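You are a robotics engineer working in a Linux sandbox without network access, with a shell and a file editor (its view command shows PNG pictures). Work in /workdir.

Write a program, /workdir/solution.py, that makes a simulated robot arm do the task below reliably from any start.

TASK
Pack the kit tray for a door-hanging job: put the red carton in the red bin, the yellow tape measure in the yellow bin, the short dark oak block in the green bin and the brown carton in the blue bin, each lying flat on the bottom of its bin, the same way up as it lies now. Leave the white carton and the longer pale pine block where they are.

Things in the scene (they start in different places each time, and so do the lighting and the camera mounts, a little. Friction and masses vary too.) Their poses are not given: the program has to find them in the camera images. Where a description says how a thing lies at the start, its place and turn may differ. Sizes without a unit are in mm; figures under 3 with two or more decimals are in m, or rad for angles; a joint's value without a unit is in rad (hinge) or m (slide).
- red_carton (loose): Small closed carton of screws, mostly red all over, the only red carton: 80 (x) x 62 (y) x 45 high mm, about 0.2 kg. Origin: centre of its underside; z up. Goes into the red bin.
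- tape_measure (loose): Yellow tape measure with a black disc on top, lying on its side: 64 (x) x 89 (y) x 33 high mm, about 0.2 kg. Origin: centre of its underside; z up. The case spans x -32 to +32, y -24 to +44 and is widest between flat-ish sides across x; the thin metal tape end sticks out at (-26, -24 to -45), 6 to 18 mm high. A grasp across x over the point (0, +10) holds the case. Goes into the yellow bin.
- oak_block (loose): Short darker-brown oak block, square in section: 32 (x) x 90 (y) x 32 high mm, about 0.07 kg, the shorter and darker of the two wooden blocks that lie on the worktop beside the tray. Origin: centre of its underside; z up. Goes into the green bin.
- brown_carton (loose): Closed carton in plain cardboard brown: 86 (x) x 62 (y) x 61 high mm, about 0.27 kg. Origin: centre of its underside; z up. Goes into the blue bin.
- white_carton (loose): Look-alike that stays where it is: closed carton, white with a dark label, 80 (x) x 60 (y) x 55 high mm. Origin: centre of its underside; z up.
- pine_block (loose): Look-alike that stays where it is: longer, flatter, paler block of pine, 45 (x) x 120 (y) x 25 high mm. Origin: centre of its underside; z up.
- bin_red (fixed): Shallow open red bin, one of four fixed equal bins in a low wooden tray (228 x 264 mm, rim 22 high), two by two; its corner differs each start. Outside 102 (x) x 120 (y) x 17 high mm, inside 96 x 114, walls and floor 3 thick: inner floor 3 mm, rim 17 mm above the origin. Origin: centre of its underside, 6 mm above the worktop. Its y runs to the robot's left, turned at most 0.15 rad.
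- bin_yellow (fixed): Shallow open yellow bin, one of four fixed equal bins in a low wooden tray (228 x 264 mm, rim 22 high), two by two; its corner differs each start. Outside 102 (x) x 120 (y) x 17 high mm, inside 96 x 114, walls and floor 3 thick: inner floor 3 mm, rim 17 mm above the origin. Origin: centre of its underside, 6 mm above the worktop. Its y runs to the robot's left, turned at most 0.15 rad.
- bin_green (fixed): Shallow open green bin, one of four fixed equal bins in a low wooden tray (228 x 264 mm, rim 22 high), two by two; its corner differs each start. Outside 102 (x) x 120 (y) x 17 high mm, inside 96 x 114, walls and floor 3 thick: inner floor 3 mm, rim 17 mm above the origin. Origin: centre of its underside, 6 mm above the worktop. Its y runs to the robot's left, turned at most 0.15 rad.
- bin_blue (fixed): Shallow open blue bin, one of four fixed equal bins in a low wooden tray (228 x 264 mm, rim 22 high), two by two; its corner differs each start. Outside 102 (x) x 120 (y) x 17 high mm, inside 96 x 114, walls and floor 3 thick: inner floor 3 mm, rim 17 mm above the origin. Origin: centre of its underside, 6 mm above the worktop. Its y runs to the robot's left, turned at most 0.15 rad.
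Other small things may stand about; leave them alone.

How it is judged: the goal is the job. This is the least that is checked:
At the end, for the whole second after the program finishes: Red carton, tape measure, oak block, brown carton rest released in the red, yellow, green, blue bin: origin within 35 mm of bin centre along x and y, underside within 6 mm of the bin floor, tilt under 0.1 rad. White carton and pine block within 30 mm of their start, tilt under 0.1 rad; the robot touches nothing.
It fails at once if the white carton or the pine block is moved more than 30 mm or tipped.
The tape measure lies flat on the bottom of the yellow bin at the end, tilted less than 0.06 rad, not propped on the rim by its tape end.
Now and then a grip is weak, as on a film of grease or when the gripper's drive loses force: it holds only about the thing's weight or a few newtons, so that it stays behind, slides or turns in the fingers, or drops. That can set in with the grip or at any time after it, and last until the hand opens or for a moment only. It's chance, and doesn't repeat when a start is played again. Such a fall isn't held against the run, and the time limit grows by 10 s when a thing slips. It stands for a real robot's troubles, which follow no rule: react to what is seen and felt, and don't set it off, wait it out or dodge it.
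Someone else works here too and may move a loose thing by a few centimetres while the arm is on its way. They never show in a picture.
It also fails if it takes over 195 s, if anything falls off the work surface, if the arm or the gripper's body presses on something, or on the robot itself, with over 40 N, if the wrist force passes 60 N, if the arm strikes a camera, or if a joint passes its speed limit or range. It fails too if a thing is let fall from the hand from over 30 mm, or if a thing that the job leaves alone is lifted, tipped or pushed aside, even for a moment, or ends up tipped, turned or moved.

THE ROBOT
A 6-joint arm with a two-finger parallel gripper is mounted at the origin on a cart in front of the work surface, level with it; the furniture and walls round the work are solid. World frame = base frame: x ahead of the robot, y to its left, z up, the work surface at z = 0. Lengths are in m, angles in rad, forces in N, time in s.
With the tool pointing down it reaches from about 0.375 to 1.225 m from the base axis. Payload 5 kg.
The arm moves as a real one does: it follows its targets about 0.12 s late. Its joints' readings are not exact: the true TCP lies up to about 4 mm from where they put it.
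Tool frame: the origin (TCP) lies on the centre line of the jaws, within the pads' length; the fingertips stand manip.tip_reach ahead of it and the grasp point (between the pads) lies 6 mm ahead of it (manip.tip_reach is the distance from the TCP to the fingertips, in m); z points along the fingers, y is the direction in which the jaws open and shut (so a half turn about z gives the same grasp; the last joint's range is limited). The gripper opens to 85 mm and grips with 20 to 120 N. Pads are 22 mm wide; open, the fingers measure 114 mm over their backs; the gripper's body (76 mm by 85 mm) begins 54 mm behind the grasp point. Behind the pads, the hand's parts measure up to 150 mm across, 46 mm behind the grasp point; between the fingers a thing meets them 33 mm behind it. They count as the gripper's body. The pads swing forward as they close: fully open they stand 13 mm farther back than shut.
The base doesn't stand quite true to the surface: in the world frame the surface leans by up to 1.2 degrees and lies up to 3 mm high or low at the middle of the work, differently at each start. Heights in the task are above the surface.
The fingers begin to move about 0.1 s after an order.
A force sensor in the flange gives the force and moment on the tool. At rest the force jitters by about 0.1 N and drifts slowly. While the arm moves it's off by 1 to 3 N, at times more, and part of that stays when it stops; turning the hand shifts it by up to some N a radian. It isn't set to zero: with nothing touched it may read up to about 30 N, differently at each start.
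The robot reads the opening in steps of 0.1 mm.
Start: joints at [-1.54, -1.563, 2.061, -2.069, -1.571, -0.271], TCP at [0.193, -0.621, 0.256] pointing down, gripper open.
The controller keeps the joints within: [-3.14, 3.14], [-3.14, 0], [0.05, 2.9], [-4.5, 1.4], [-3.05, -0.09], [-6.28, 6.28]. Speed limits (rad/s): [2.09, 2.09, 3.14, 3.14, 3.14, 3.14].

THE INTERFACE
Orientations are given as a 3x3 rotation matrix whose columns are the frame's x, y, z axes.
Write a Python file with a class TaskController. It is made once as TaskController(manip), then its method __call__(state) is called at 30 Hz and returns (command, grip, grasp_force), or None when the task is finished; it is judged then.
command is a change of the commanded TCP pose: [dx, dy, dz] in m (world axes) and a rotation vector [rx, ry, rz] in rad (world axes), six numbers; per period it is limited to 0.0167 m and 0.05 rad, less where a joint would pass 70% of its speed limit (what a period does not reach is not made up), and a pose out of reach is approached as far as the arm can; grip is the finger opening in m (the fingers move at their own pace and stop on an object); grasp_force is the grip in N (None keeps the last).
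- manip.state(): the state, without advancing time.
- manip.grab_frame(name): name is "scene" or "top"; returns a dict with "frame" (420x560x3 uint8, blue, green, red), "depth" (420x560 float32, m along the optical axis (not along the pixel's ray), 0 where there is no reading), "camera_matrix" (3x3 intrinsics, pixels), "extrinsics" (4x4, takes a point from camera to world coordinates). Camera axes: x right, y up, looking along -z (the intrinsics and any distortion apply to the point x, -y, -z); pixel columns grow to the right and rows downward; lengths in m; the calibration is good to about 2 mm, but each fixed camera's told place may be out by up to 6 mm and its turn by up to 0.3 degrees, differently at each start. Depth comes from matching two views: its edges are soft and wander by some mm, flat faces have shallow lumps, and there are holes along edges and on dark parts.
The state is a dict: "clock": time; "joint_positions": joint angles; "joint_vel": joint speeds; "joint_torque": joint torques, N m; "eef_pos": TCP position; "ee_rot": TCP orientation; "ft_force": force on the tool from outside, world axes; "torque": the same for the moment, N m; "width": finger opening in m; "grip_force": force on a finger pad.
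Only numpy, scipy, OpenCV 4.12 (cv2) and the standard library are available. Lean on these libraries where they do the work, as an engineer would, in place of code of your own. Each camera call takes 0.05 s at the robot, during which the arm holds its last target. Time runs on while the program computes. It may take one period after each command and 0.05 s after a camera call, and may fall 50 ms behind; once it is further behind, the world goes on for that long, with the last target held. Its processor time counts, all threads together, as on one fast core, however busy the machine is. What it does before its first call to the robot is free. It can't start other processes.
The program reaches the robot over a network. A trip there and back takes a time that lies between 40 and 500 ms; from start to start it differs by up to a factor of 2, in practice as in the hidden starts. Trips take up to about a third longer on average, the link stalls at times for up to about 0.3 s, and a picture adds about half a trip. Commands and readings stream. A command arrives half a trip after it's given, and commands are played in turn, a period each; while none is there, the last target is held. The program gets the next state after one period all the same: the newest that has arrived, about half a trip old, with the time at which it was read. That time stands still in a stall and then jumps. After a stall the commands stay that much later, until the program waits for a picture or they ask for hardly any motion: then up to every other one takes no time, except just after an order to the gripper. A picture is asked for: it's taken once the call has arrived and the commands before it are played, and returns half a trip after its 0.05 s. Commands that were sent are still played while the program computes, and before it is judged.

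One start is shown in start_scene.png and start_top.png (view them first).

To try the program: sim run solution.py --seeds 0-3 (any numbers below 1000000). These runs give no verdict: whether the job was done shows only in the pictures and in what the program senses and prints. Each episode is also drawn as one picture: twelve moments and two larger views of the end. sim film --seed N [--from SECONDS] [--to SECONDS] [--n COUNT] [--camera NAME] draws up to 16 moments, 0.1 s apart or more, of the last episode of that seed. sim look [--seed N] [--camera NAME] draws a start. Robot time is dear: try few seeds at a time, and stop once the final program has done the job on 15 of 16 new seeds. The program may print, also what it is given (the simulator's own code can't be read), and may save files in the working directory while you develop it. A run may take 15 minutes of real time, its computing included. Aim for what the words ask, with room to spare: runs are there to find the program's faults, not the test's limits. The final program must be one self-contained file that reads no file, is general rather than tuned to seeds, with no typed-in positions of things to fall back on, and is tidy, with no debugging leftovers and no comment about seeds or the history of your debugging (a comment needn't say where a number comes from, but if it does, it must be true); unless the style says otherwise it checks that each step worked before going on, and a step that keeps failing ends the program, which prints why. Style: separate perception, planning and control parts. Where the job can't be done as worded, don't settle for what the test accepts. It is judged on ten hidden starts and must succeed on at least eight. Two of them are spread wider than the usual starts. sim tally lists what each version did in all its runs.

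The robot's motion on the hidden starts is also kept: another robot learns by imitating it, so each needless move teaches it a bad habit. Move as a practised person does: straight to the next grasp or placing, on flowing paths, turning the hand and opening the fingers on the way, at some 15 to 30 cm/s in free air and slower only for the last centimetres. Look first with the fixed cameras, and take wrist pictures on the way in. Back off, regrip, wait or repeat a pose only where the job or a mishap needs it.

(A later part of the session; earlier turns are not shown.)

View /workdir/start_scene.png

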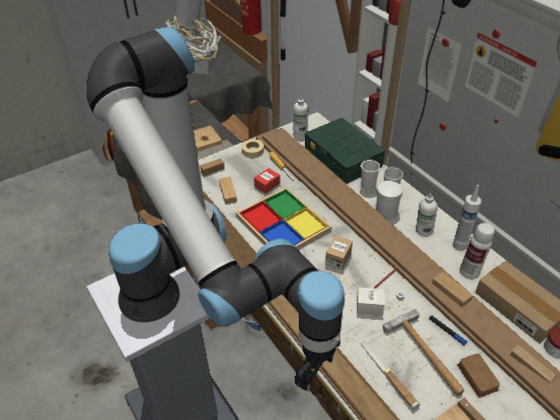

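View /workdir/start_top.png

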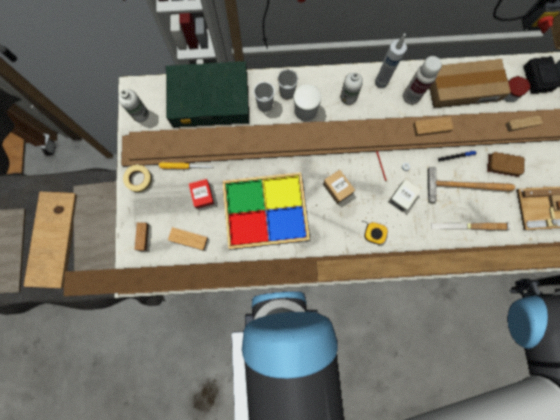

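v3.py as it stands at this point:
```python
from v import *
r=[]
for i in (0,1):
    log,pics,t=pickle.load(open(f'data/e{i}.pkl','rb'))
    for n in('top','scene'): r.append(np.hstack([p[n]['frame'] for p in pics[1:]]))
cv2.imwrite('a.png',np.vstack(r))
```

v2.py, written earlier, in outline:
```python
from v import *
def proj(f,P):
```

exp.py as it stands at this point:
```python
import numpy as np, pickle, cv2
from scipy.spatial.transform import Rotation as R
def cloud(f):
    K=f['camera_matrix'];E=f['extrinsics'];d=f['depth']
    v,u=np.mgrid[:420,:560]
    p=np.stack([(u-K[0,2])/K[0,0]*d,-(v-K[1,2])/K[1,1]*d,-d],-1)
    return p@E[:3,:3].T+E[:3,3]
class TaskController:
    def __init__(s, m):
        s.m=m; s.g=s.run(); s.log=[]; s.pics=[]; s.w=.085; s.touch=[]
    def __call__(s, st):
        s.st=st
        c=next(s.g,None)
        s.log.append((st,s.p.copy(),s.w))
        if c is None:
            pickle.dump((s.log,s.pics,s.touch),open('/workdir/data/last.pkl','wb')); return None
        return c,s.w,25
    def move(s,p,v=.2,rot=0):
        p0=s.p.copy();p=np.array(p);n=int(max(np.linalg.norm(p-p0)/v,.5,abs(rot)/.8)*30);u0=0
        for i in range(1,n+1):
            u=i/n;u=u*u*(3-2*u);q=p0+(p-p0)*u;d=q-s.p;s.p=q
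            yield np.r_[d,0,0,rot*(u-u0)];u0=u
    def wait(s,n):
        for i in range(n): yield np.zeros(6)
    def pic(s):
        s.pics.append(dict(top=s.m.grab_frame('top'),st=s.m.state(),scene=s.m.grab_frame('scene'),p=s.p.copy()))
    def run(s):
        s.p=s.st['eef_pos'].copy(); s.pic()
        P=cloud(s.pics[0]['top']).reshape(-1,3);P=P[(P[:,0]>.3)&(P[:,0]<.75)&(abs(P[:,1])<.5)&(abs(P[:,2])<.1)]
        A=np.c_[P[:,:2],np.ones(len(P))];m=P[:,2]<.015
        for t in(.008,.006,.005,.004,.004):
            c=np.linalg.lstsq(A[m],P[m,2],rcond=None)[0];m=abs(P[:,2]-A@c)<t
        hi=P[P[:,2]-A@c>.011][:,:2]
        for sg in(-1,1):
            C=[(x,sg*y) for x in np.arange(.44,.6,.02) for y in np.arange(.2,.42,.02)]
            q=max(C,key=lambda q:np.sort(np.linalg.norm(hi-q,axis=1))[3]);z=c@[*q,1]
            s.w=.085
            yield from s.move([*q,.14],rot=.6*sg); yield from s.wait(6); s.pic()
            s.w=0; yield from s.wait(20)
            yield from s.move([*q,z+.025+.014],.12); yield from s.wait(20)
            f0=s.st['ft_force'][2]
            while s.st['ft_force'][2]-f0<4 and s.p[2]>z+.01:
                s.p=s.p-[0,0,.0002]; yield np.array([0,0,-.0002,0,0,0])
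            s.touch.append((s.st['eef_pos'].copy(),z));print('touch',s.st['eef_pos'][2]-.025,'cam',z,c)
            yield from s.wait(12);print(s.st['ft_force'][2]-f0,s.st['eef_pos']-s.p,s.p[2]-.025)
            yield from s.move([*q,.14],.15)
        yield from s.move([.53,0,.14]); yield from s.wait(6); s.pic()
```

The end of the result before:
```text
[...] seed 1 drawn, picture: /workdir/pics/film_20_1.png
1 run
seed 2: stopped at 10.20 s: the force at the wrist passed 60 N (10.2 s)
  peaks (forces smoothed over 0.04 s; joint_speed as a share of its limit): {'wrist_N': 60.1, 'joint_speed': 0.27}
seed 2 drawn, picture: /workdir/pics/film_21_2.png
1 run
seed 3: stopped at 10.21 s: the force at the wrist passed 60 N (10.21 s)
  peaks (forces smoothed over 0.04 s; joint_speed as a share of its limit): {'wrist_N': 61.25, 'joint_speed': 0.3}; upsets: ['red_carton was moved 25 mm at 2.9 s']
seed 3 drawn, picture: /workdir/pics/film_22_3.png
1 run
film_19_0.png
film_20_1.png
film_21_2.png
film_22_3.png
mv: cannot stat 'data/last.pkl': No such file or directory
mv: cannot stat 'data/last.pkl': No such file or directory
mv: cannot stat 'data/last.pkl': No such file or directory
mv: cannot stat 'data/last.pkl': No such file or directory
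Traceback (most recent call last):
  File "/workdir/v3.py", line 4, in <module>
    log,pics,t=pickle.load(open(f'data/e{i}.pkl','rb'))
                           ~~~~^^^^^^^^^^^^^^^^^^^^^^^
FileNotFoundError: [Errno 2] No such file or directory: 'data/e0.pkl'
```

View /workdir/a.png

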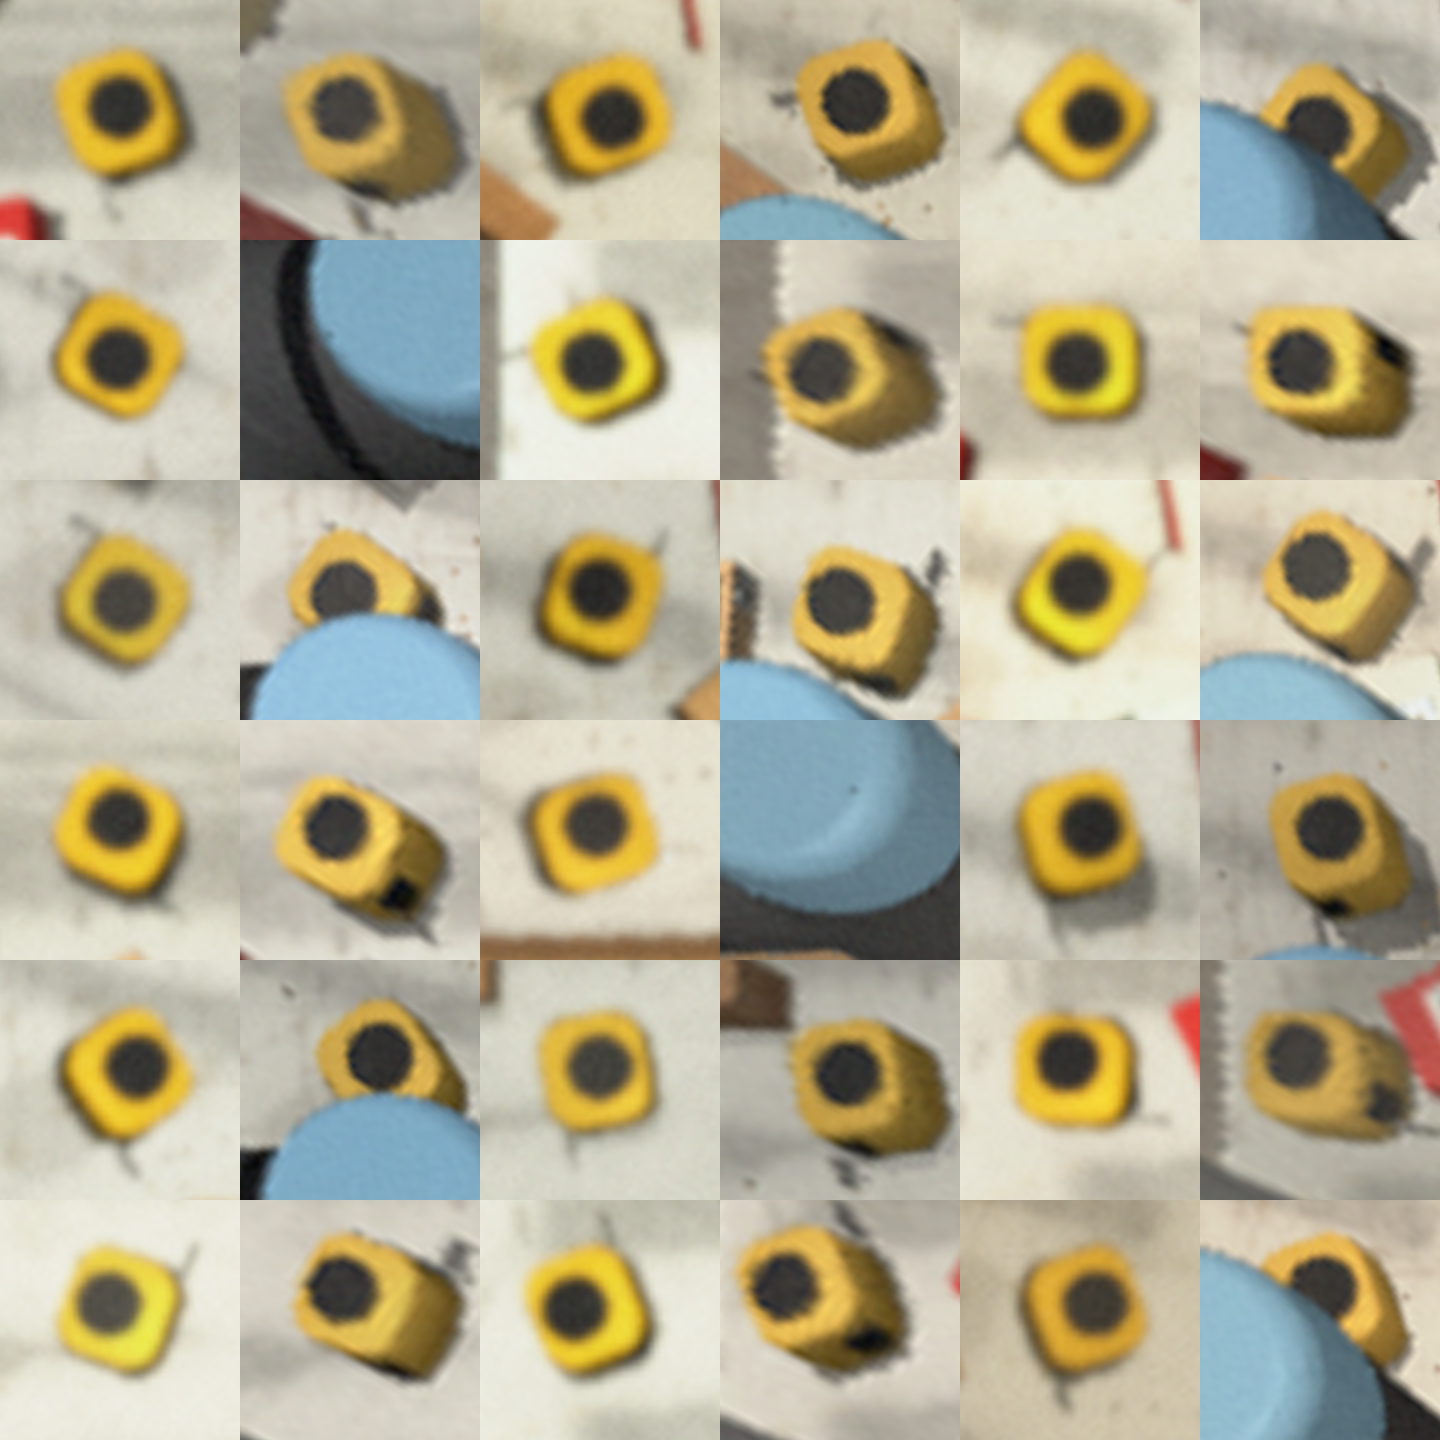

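```bash
cd /workdir; python3 - <<'E'
s=open('exp.py').read()
i=s.index("        for sg in(-1,1):")
s=s[:i]+'''        for q,r in(((.52,-.3),-.5),((.53,0),1),((.52,.3),.8)):
            yield from s.move([*q,.13],rot=r); yield from s.wait(6); s.pic()
        s.save()
        C=[(x,y) for x in np.arange(.44,.6,.02) for y in np.arange(.2,.42,.02)]
        q=max(C,key=lambda q:np.sort(np.linalg.norm(hi-q,axis=1))[3]);z=c@[*q,1]
        s.w=0
        yield from s.move([*q,.12])
        yield from s.move([*q,z+.025+.009],.12); yield from s.wait(20)
        f0=s.st['ft_force'][2]
        while s.st['ft_force'][2]-f0<3 and s.p[2]>z+.01:
            s.p=s.p-[0,0,.00006]; yield np.array([0,0,-.00006,0,0,0])
        s.touch.append((s.st['eef_pos'].copy(),z));print('touch',s.st['eef_pos'][2]-.025,'cam',z,c)
        s.p=s.p+[0,0,.003];yield np.array([0,0,.003,0,0,0])
        yield from s.wait(15)
    def save(s):
        pickle.dump((s.log,s.pics,s.touch),open('/workdir/data/last.pkl','wb'))
'''
open('exp.py','w').write(s)
E
for i in 0 1; do sim run exp.py --seeds $i; mv data/last.pkl data/e$i.pkl; done; python3 v3.py; python3 - <<'E'
import pickle,numpy as np
np.set_printoptions(precision=2,suppress=True)
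log,_,_=pickle.load(open('data/e0.pkl','rb'))
for st,p,w in log[:260:6]+log[-24:]: print('%.3f'%st['clock'],(st['eef_pos'])*1e3,p*1e3,st['ft_force'],w,st['width'],st['grip_force'])
E
```

View /workdir/a.png

```text
seed 0: ran (20.83 s)
  peaks (forces smoothed over 0.04 s; joint_speed as a share of its limit): {'wrist_N': 29.05, 'joint_speed': 0.27}
  printed:
    touch 0.007146174008499977 cam 0.009326325717052997 [0.00085109 0.01141493 0.00632141]
seed 0 drawn, picture: /workdir/pics/film_23_0.png
1 run
seed 1: ran (19.81 s)
  peaks (forces smoothed over 0.04 s; joint_speed as a share of its limit): {'wrist_N': 32.9, 'joint_speed': 0.27}
  printed:
    touch 0.0014209919708179225 cam 0.0009590904499967301 [-0.01765833  0.00208188  0.01043138]
seed 1 drawn, picture: /workdir/pics/film_24_1.png
1 run
0.000 [ 193.19 -620.63  256.33] [ 193.38 -620.44  256.26] [  7.03  13.58 -22.76] 0.085 0.085358 0.0
1.108 [ 193.2  -620.64  256.34] [ 202.1  -611.89  252.89] [  7.13  13.57 -22.8 ] 0.085 0.085358 0.0
1.333 [ 193.32 -620.55  256.33] [ 222.05 -592.32  245.18] [  6.59  13.48 -22.7 ] 0.085 0.085358 0.0
1.525 [ 196.88 -617.09  254.95] [ 250.88 -564.03  234.03] [  5.94  13.3  -22.26] 0.085 0.084956 0.0
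1.725 [ 211.39 -602.86  249.28] [ 286.21 -529.36  220.37] [  6.9   13.8  -23.08] 0.085 0.084956 0.0
1.917 [ 234.89 -579.97  240.31] [ 325.69 -490.63  205.11] [  7.77  13.08 -22.29] 0.085 0.084956 0.0
2.100 [ 264.04 -551.44  229.04] [ 366.95 -450.16  189.17] [  6.9   13.17 -21.91] 0.085 0.084956 0.0
2.325 [ 306.09 -510.3   212.8 ] [ 407.61 -410.27  173.45] [  7.8   14.15 -22.23] 0.085 0.084956 0.0
2.508 [ 343.22 -473.91  198.46] [ 445.31 -373.28  158.87] [  7.02  12.24 -23.65] 0.085 0.084956 0.0
2.717 [ 386.12 -431.92  181.94] [ 477.69 -341.51  146.36] [  8.92  14.75 -24.1 ] 0.085 0.084956 0.0
2.900 [ 422.36 -396.19  167.77] [ 502.38 -317.29  136.81] [  9.42  12.2  -22.42] 0.085 0.084956 0.0
3.133 [ 463.59 -355.63  151.87] [ 517.01 -302.94  131.16] [  9.03  12.86 -23.01] 0.085 0.084956 0.0
3.325 [ 490.86 -328.72  141.27] [ 520. -300.  130.] [ 10.51  11.77 -23.25] 0.085 0.084956 0.0
4.608 [ 520.   -299.99  129.98] [ 520.06 -298.27  130.  ] [  9.17  12.34 -22.81] 0.085 0.084956 0.0
4.808 [ 520.   -300.01  129.99] [ 520.84 -274.93  130.  ] [  9.21  12.17 -22.85] 0.085 0.084956 0.0
5.008 [ 520.   -299.9   129.99] [ 522.3  -230.96  130.  ] [  9.44  11.76 -22.91] 0.085 0.084956 0.0
5.208 [ 520.46 -288.53  130.03] [ 524.17 -174.9   130.  ] [  9.52  10.53 -23.38] 0.085 0.084956 0.0
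5.408 [ 521.72 -254.07  130.05] [ 526.16 -115.28  130.  ] [  7.98  13.15 -24.07] 0.085 0.084956 0.0
5.608 [ 523.51 -203.3   130.05] [527.98 -60.65 130.  ] [  8.04  13.41 -22.45] 0.085 0.084956 0.0
5.808 [ 525.52 -144.78  130.06] [529.35 -19.52 130.  ] [  7.67  13.15 -22.2 ] 0.085 0.084956 0.0
5.975 [527.13 -96.24 130.05] [529.99  -0.44 130.  ] [  6.53  13.12 -21.96] 0.085 0.084956 0.0
6.200 [528.84 -40.25 130.04] [530.   0. 130.] [  4.62  14.02 -22.31] 0.085 0.084956 0.0
7.467 [530.02  -0.03 130.02] [529.66  10.29 130.  ] [  4.    13.26 -22.83] 0.085 0.084956 0.0
7.675 [530.    -0.02 130.02] [528.5   45.01 130.  ] [  3.98  13.49 -22.82] 0.085 0.084956 0.0
7.883 [529.94   3.9  130.01] [526.8  96.1 130. ] [  4.06  12.6  -22.21] 0.085 0.084956 0.0
8.083 [529.18  29.15 130.02] [524.83 155.   130.  ] [  3.79  13.07 -22.54] 0.085 0.084956 0.0
8.292 [527.74  76.27 130.02] [522.89 213.19 130.  ] [  4.07  12.29 -23.4 ] 0.085 0.084956 0.0
8.483 [526.   130.34 129.99] [521.26 262.14 130.  ] [  1.75  11.75 -21.78] 0.085 0.084956 0.0
8.667 [524.19 184.61 130.06] [520.22 293.31 130.  ] [  1.78  10.86 -24.07] 0.085 0.084956 0.0
8.875 [522.23 240.83 130.05] [520. 300. 130.] [  0.66  11.49 -24.16] 0.085 0.084956 0.0
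10.167 [520.01 299.98 130.01] [522.92 296.11 129.51] [  0.52  10.28 -22.92] 0 0.084956 0.0
10.392 [520.   299.99 130.01] [553.   256.01 124.5 ] [  0.8   10.3  -23.33] 0 0.084956 0.0
10.600 [521.   298.61 129.85] [579.24 221.02 120.13] [  1.15  10.23 -22.75] 0 0.083616 0.0
10.783 [536.86 277.72 127.26] [580.   220.   106.87] [ -1.44  10.56 -22.57] 0 0.058558 0.0
10.992 [569.82 233.98 121.79] [580.   220.    72.66] [  1.49   9.15 -23.36] 0 0.026398 0.0
11.192 [580.01 220.41 115.78] [580.  220.   45.7] [  0.16  10.8  -21.93] 0 0.000134 0.0
11.392 [580.25 220.04  88.74] [580.   220.    43.33] [  0.61  10.22 -22.53] 0 0.0 0.0
11.592 [580.02 219.98  56.05] [580.   220.    43.33] [  0.18  10.89 -23.1 ] 0 0.0 0.0
11.783 [579.78 219.94  43.78] [580.   220.    43.33] [  1.03  10.25 -22.94] 0 0.0 0.0
11.983 [579.99 219.98  43.33] [580.   220.    43.21] [  1.04  10.54 -22.66] 0 0.0 0.0
12.192 [580.02 219.98  43.34] [580.   220.    42.85] [  0.9   10.53 -22.85] 0 0.0 0.0
12.383 [580.01 219.97  43.31] [580.   220.    42.49] [  0.83  10.77 -22.71] 0 0.0 0.0
12.592 [580.01 220.    42.99] [580.   220.    42.13] [  0.77  10.73 -22.84] 0 0.0 0.0
12.792 [579.99 219.99  42.62] [580.   220.    41.77] [  0.96  10.83 -22.72] 0 0.0 0.0
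18.400 [580.01 219.98  32.51] [580.   220.    31.63] [  0.82  10.36 -22.72] 0 0.0 0.0
18.433 [580.03 219.99  32.48] [580.   220.    31.57] [  0.48  10.32 -22.56] 0 0.0 0.0
18.500 [580.01 219.99  32.37] [580.   220.    31.51] [  0.61  10.13 -22.55] 0 0.0 0.0
18.525 [580.01 220.01  32.31] [580.   220.    31.45] [  0.67  10.25 -22.43] 0 0.0 0.0
18.550 [580.01 220.    32.27] [580.   220.    31.39] [  0.72  10.44 -22.49] 0 0.0 0.0
18.575 [580.   219.99  32.22] [580.   220.    31.33] [  0.65  10.36 -22.32] 0 0.0 0.002610053132343637
18.617 [580.02 219.97  32.16] [580.   220.    31.27] [  0.13  10.37 -21.22] 0 0.0 0.618995460102667
18.650 [580.04 219.99  32.15] [580.   220.    34.27] [ -0.85  10.43 -19.5 ] 0 0.0 1.7004552625439828
18.683 [580.03 220.    32.11] [580.   220.    34.27] [ -2.27  10.16 -16.83] 0 0.0 2.8710337412485387
18.725 [580.06 219.98  32.09] [580.   220.    34.27] [ -3.78   9.88 -14.1 ] 0 0.0 4.242537199461367
18.758 [580.05 220.01  32.06] [580.   220.    34.27] [ -4.91   9.64 -11.99] 0 0.0 5.313885758514516
18.792 [580.07 219.99  32.04] [580.   220.    34.27] [-5.83  9.23 -9.9 ] 0 0.0 6.369769394514151
18.825 [580.06 219.99  32.02] [580.   220.    34.27] [-7.01  9.02 -7.83] 0 0.0 7.418717938126065
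18.858 [580.08 220.    32.03] [580.   220.    34.27] [-8.17  9.06 -5.57] 0 0.0 8.486129158409312
18.892 [580.07 220.    32.  ] [580.   220.    34.27] [-9.12  8.72 -3.49] 0 0.0 9.53544412041083
18.925 [580.08 220.01  31.97] [580.   220.    34.27] [-10.43   8.36  -1.44] 0 0.0 10.581953173968941
18.950 [580.09 220.02  31.98] [580.   220.    34.27] [-11.13   8.28  -0.04] 0 0.0 11.369083243921523
18.983 [580.08 220.    31.95] [580.   220.    34.27] [-12.18   7.94   2.02] 0 0.0 12.412271554931067
19.017 [580.1  220.01  31.92] [580.   220.    34.27] [-13.33   7.61   4.19] 0 0.0 13.462000728759449
19.050 [580.06 220.01  32.01] [580.   220.    34.27] [-8.75  8.46 -5.49] 0 0.0 8.80235267104581
19.092 [579.95 219.97  32.6 ] [580.   220.    34.27] [  0.36  10.03 -23.16] 0 0.0 0.0
19.125 [579.98 220.02  33.22] [580.   220.    34.27] [  0.5   10.21 -22.21] 0 0.0 0.0
19.158 [580.04 220.01  33.71] [580.   220.    34.27] [  0.42  10.55 -22.4 ] 0 0.0 0.0
19.192 [580.06 220.01  33.99] [580.   220.    34.27] [  0.35  10.79 -22.69] 0 0.0 0.0
```

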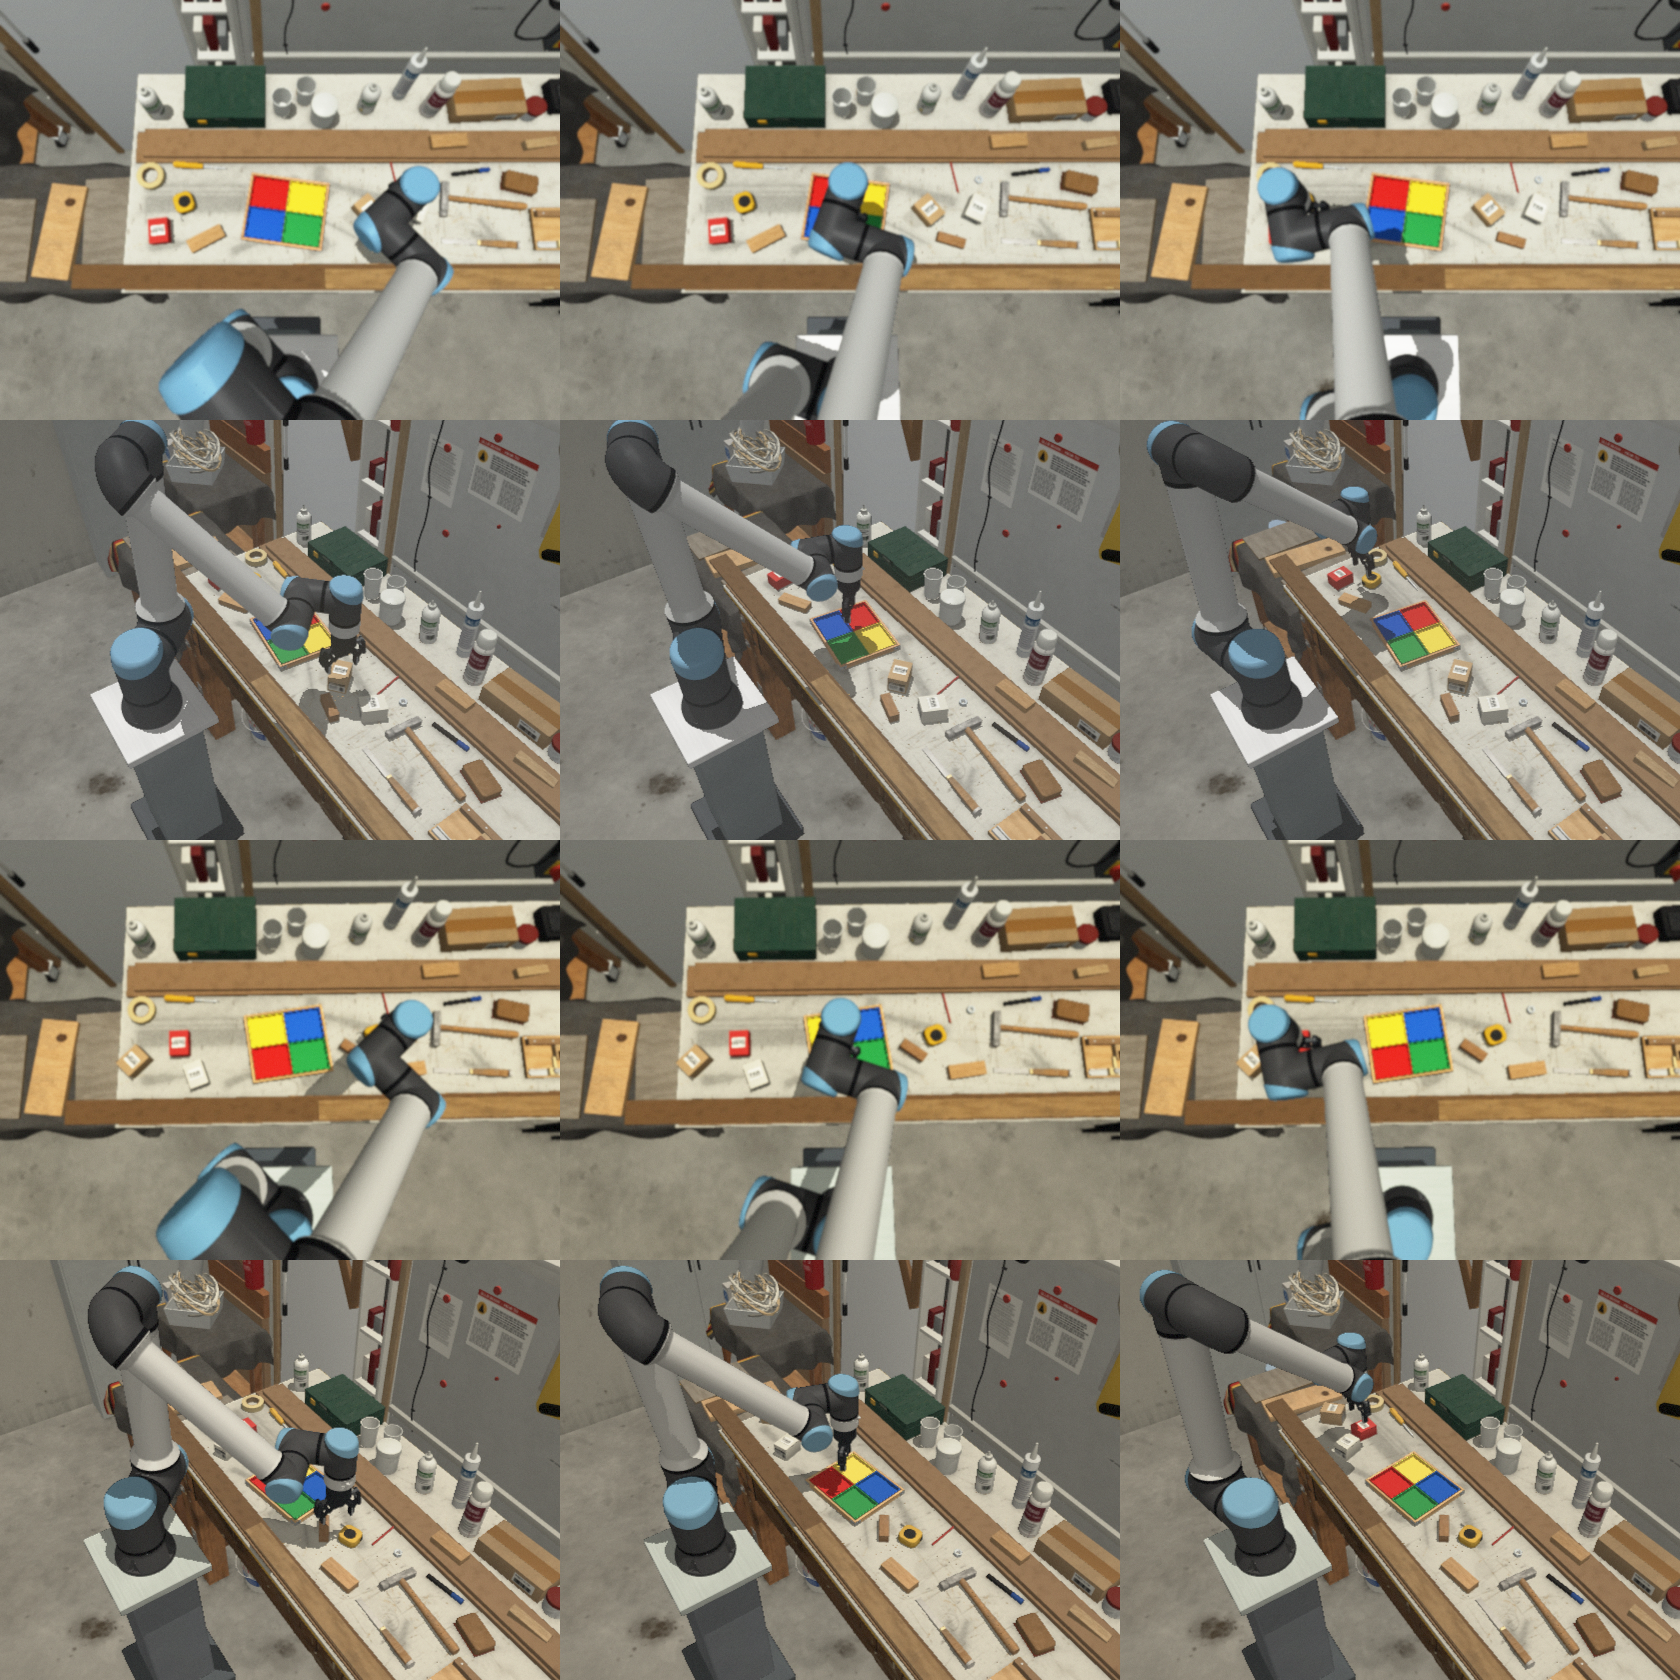

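```bash
cd /workdir; cat > v4.py <<'E'
from v2 import *
np.set_printoptions(precision=2,suppress=True)
r=[]
for i in (0,1):
    log,pics,t=pickle.load(open(f'data/e{i}.pkl','rb'))
    row=[]
    for p in pics[1:]:
      for n in('top','scene'):
        f=p[n];tcp=p['p'];q=tcp+[0,0,.32];u,v=proj(f,q)
        im=f['frame'].astype('f4');b=im[...,0]-im[...,2]
        nn,lab,st,ce=cv2.connectedComponentsWithStats(((b>30)&(im[...,1]>.7*im[...,0])).astype('u1'))
        k=1+np.argmin(np.linalg.norm(ce[1:]-[u,v],axis=1)+(st[1:,4]<100)*99)
        m=cv2.erode((lab==k).astype('u1'),np.ones((13,13)))>0
        P=cloud(f)[m&(f['depth']>0)]
        K=f['camera_matrix'];E=f['extrinsics'];d=E[:3,:3]@[(ce[k,0]-K[0,2])/K[0,0],-(ce[k,1]-K[1,2])/K[0,0],-1]
        X=E[:3,3]+d*(q[2]-E[2,3])/d[2]
        print(i,n,(np.median(P,0)-tcp)*1e3,(X-q)*1e3,d[:2]/d[2],st[k,4])
        row.append(cv2.resize(cv2.getRectSubPix(f['frame'],(60,60),(u,v)),(240,240),interpolation=cv2.INTER_CUBIC))
    r.append(np.hstack(row))
cv2.imwrite('a.png',np.vstack(r))
# bins
for i in range(18):
    f=pickle.load(open(f'data/s{i}.pkl','rb'))['top'][0];P=cloud(f);h=cv2.cvtColor(f['frame'],cv2.COLOR_BGR2HSV).astype(int)
    C=[]
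    for hu in(0,29,65,110):
        m=(abs((h[...,0]-hu+90)%180-90)<(8 if hu<40 else 15))&(h[...,1]>100)&(abs(P[...,1])<.2)&(abs(P[...,0]-.54)<.2)&(P[...,2]<.04)
        nn,lab,st,ce=cv2.connectedComponentsWithStats(m.astype('u1'));k=1+st[1:,4].argmax();C.append(P[lab==k].mean(0))
    C=np.array(C);print(i,C.mean(0)*1e3,np.sort(np.linalg.norm(C[:,None]-C,axis=2),1).mean(0)*1e3)
f=pickle.load(open(f'data/s3.pkl','rb'))
cv2.imwrite('b.png',np.vstack([ortho(f[n][0],.33,.72,-.5,.55,.02,.0007) for n in('top','scene')]))
E
python3 v4.py
```

View /workdir/a.png

View /workdir/b.png

```text
0 top [ -1.31   5.53 319.61] [-2.2  6.2 -0. ] [-0.27  0.35] 1181
0 scene [-11.33 -12.93 319.  ] [-12.58 -15.42  -0.  ] [-0.78 -0.93] 743
0 top [ -2.09   0.14 319.86] [-2.    0.85 -0.  ] [-0.28  0.02] 1156
0 scene [ -4.28 -15.95 319.81] [ -8.05 -16.19  -0.  ] [-0.79 -1.24] 501
0 top [ -1.24  -5.18 320.77] [-0.87 -5.36 -0.  ] [-0.27 -0.32] 1172
0 scene [ -6.73 -13.96 324.29] [ -3.97 -13.28  -0.  ] [-0.79 -1.55] 332
1 top [ -7.18  11.18 314.95] [-8.99 13.19 -0.  ] [-0.24  0.35] 1154
1 scene [ -9.08 -17.58 320.08] [-10.62 -17.35  -0.  ] [-0.72 -0.87] 785
1 top [ -9.48   5.66 316.26] [-10.04   5.9   -0.  ] [-0.25  0.02] 1175
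1 scene [ -9.89 -26.85 324.72] [ -8.09 -18.99  -0.  ] [-0.73 -1.16] 532
1 top [ -8.32   0.69 317.71] [-9.13 -0.96 -0.  ] [-0.24 -0.32] 1212
1 scene [ -6.99 -19.42 323.76] [ -5.61 -18.49  -0.  ] [-0.73 -1.47] 354
0 [548.38   1.5   16.83] [  0.   104.77 124.24 162.5 ]
1 [541.11 -22.44   9.23] [  0.   105.71 123.95 162.87]
2 [558.39  54.01  13.62] [  0.   105.84 123.42 162.58]
3 [568.36  31.22   9.94] [  0.   105.76 124.93 163.66]
4 [575.62   2.03  11.59] [  0.   105.68 125.07 163.71]
5 [533.8   35.74  -0.94] [  0.   108.29 124.74 165.16]
6 [550.38 -38.11  11.92] [  0.   106.6  124.67 164.  ]
7 [530.3  -75.47  14.49] [  0.   105.15 123.8  162.41]
8 [538.98 -40.37  12.37] [  0.   106.29 125.66 164.55]
9 [573.21 -22.61   9.75] [  0.   105.71 124.52 163.32]
10 [554.76 -68.14   5.75] [  0.   105.41 124.61 163.19]
11 [541.01   3.59   8.12] [  0.   106.09 123.52 162.82]
12 [559.52 -30.31   9.28] [  0.   107.03 124.6  164.26]
13 [537.93 -30.81  17.09] [  0.   105.54 122.47 161.63]
14 [570.04 -51.87  15.09] [  0.   106.75 123.42 163.18]
15 [558.96  45.73   5.97] [  0.   107.79 124.4  164.59]
16 [524.56  52.73  10.54] [  0.   107.56 118.89 160.22]
17 [527.72  30.29  10.93] [  0.   106.17 122.66 162.2 ]
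```

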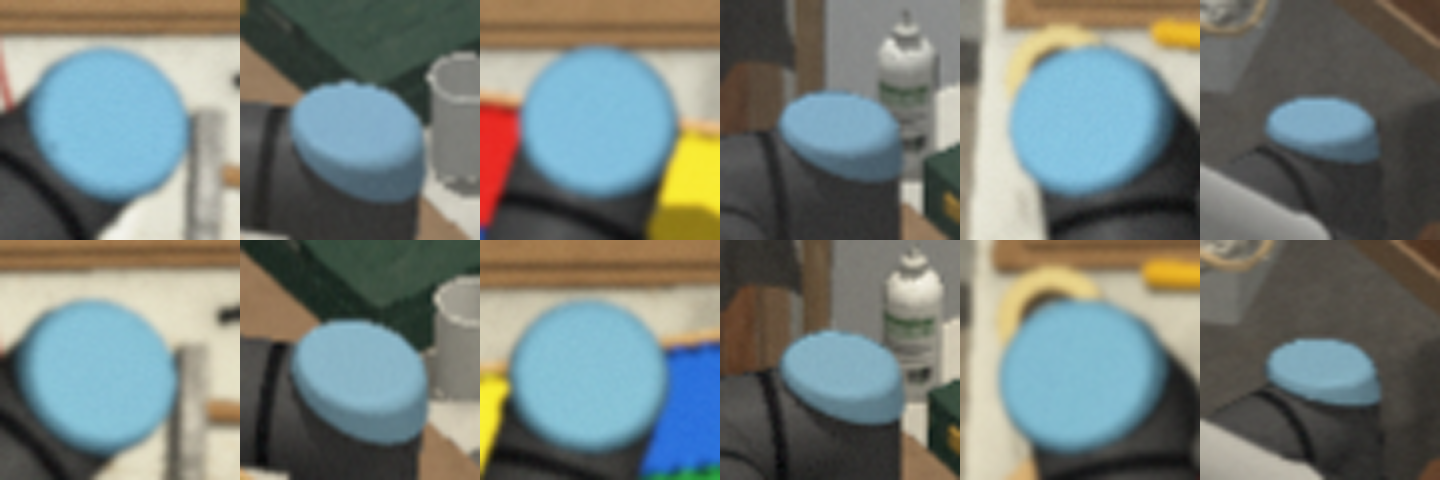

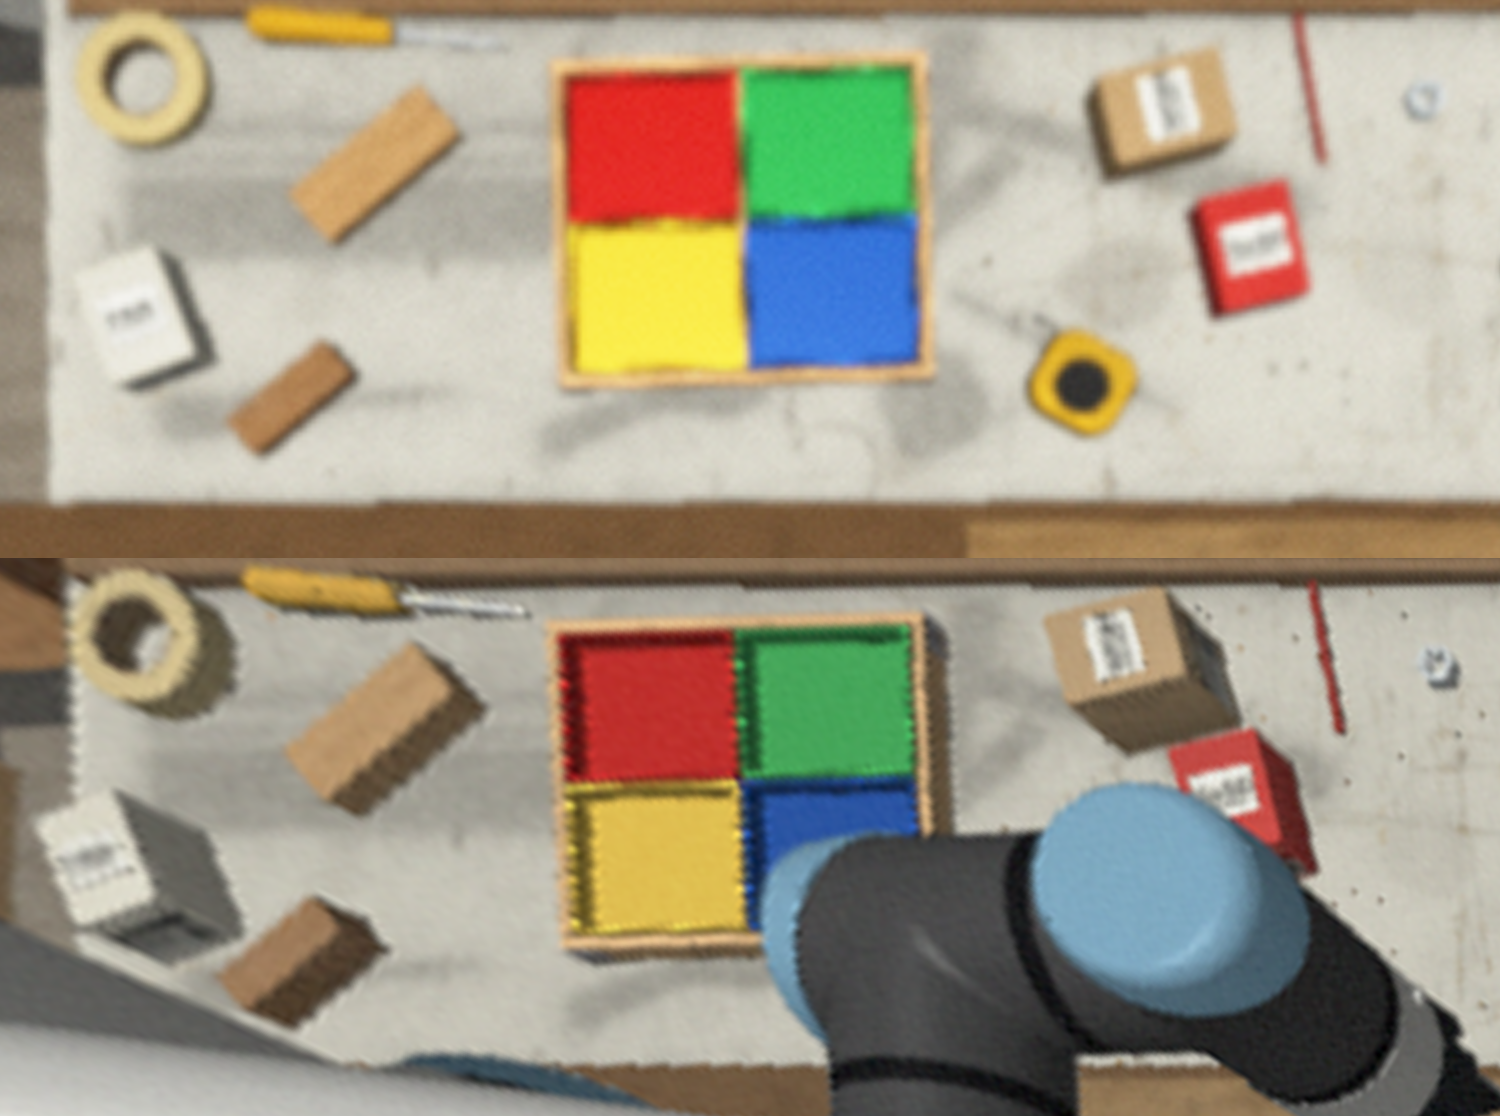

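```bash
cd /workdir; cat > v5.py <<'E'
from v2 import *
np.set_printoptions(precision=2,suppress=True,linewidth=150)
from collections import defaultdict
S=defaultdict(list);tapes=[]
D=dict(red=(80,62,45),brown=(86,62,61),white=(80,60,55),oak=(90,32,32),pine=(120,45,25),tape=(68,64,33))
for i in range(18):
    d=pickle.load(open(f'data/s{i}.pkl','rb'));f=d['top'][0];P=cloud(f)
    w=(P[...,0]>.3)&(P[...,0]<.75)&(abs(P[...,1])<.56)&(abs(P[...,2])<.1)
    A=np.dstack([P[...,:2],P[...,0]*0+1]);m=w&(P[...,2]<.015)
    for t in(.008,.006,.005,.004,.004):
        c=np.linalg.lstsq(A[m],P[m][:,2],rcond=None)[0];H=P[...,2]-A@c;m=w&(abs(H)<t)
    wb=np.median(f['frame'][m],0)
    g=d['scene'][0];u,v=proj(g,P[m]);wb2=np.median(g['frame'][v.astype(int).clip(0,419),u.astype(int)],0)
    n,lab,st,ce=cv2.connectedComponentsWithStats((w&(H>.015)).astype('u1'))
    for k in range(1,n):
        if not 150<st[k,4]<900: continue
        mm=lab==k;h=np.percentile(H[mm],70);mm&=H>h*.55
        r=cv2.minAreaRect(P[mm][:,:2].astype('f4'));z=np.array([max(r[1]),min(r[1]),h])*1e3
        if mm.sum()*11<.7*z[0]*z[1]*.9 or (r[0][0]>.6 and r[0][1]>.4):continue
        mm=cv2.erode(mm.astype('u1'),np.ones((3,3)))>0
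        def hsv(c):
            c=cv2.cvtColor(c.astype('f4')[None],cv2.COLOR_BGR2HSV)[0];c[:,0]=(c[:,0]+180)%360-180;return np.median(c[c[:,1]>np.median(c[:,1])],0)
        a=hsv(f['frame'][mm]/wb);u,v=proj(g,P[mm]);b=hsv(g['frame'][v.round().astype(int),u.round().astype(int)]/wb2)
        nm=min(D,key=lambda q:np.sum(((z-D[q])*[1,1,3])**2)) if a[1]>.15 else 'white'
        if nm=='white' and a[1]>.15: nm='brown'
        S[nm].append(np.r_[z,a,b])
        if nm=='tape':
            p=r[0];o=ortho(f,p[0]-.06,p[0]+.06,p[1]-.06,p[1]+.06,c@[*p,1]+.031,.0005)[:240,:240]/wb;tapes.append(o.astype('f4'))
for k in S: print(k,len(S[k]));print(np.percentile(S[k],[0,15,50,85,100],axis=0))
def feat(o): return np.dstack([np.clip((o[...,2]-o[...,0])/.7,0,1),np.clip((.6-o[...,2])/.3,0,1)*(np.hypot(*(np.mgrid[:240,:240]-120))<55)]).astype('f4')
cen=[]
for o in tapes:
    F=feat(o).sum(2)>.5;F=cv2.morphologyEx(F.astype('u1'),cv2.MORPH_CLOSE,np.ones((15,15)))
    n,lab,st,ce=cv2.connectedComponentsWithStats(F);c=ce[lab[120,120]]
    cen.append(cv2.warpAffine(o,np.float32([[1,0,120-c[0]],[0,1,120-c[1]]]),(240,240),borderMode=cv2.BORDER_REPLICATE))
rot=lambda o,a:cv2.warpAffine(o,cv2.getRotationMatrix2D((120,120),a,1),(240,240),borderMode=cv2.BORDER_REPLICATE)
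ref=rot(cen[0],-18)
for it in range(2):
    al=[min((rot(o,a) for a in range(0,360,2)),key=lambda q:((feat(q)-feat(ref))**2).sum()) for o in cen];ref=np.mean(al,0)
big=cv2.resize(ref*200,None,fx=4,fy=4)
for k in range(0,960,80): big[k]*=.8;big[:,k]*=.8
cv2.imwrite('a.png',np.hstack([big,np.vstack([np.hstack((al*2)[j:j+4]) for j in range(0,16,4)])*200]))
E
python3 v5.py
```

View /workdir/a.png

```text
tape 18
[[  66.51   57.55   29.25   43.7     0.66    0.97 -155.86    0.39    0.71]
 [  67.54   62.87   29.88   45.04    0.7     0.99  -46.05    0.46    1.03]
 [  70.36   64.62   30.73   46.79    0.77    1.04   44.13    0.55    1.08]
 [  71.91   66.64   31.68   51.75    0.78    1.06   45.47    0.59    1.18]
 [  73.52   70.21   33.38   53.61    0.79    1.07   49.76    0.6     1.2 ]]
brown 18
[[  84.29   63.12   57.67   33.38    0.32    0.92 -153.92    0.24    0.87]
 [  87.17   64.06   58.64   34.32    0.34    0.96   30.19    0.27    1.01]
 [  92.86   69.34   59.37   34.81    0.36    0.99   34.83    0.29    1.03]
 [  98.88   74.37   60.22   36.33    0.37    1.     35.84    0.3     1.08]
 [ 101.02   75.63   61.27   38.86    0.37    1.     37.51    0.4     1.19]]
white 18
[[  76.37   60.59   50.01 -150.25    0.04    1.08 -167.9     0.03    1.06]
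 [  80.78   64.45   52.68 -138.66    0.04    1.12 -158.02    0.03    1.19]
 [  85.57   69.4    53.3  -137.47    0.06    1.14 -153.49    0.05    1.22]
 [  93.16   72.13   54.9  -133.83    0.07    1.18   84.13    0.1     1.25]
 [  96.33   75.52   56.5  -132.37    0.12    1.19  132.14    0.39    1.28]]
red 18
[[  80.27   64.52   42.62    1.09    0.61    1.   -153.63    0.4     1.03]
 [  82.45   66.6    42.98    1.37    0.66    1.01    0.39    0.55    1.05]
 [  85.29   69.14   43.72    1.54    0.71    1.04    1.03    0.61    1.08]
 [  89.76   72.09   44.24    2.38    0.72    1.06    1.34    0.62    1.13]
 [  93.29   74.5    45.13    2.95    0.74    1.07    2.07    0.63    1.22]]
pine 18
[[ 113.12   42.75   21.95   32.14    0.41    0.97 -156.12    0.33    0.62]
 [ 116.5    45.65   23.16   33.14    0.45    0.98 -153.83    0.35    0.88]
 [ 121.75   49.63   24.19   33.73    0.46    1.     32.09    0.37    1.03]
 [ 125.45   52.54   24.96   35.53    0.47    1.     33.45    0.4     1.07]
 [ 128.79   58.36   25.94   36.91    0.48    1.     33.96    0.41    1.15]]
oak 18
[[  80.84   31.96   27.03   27.97    0.44    0.81 -155.41    0.33    0.51]
 [  90.16   33.07   28.56   28.49    0.45    0.82 -154.58    0.35    0.82]
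 [  92.57   38.     30.01   28.87    0.5     0.84   28.58    0.38    0.88]
 [  96.44   40.6    31.9    29.56    0.51    0.87   29.24    0.4     1.18]
 [ 103.84   42.08   33.58   30.25    0.53    0.88   30.23    0.41    1.29]]
[ WARN:0@24.525] global loadsave.cpp:1063 imwrite_ Unsupported depth image for selected encoder is fallbacked to CV_8U.
```

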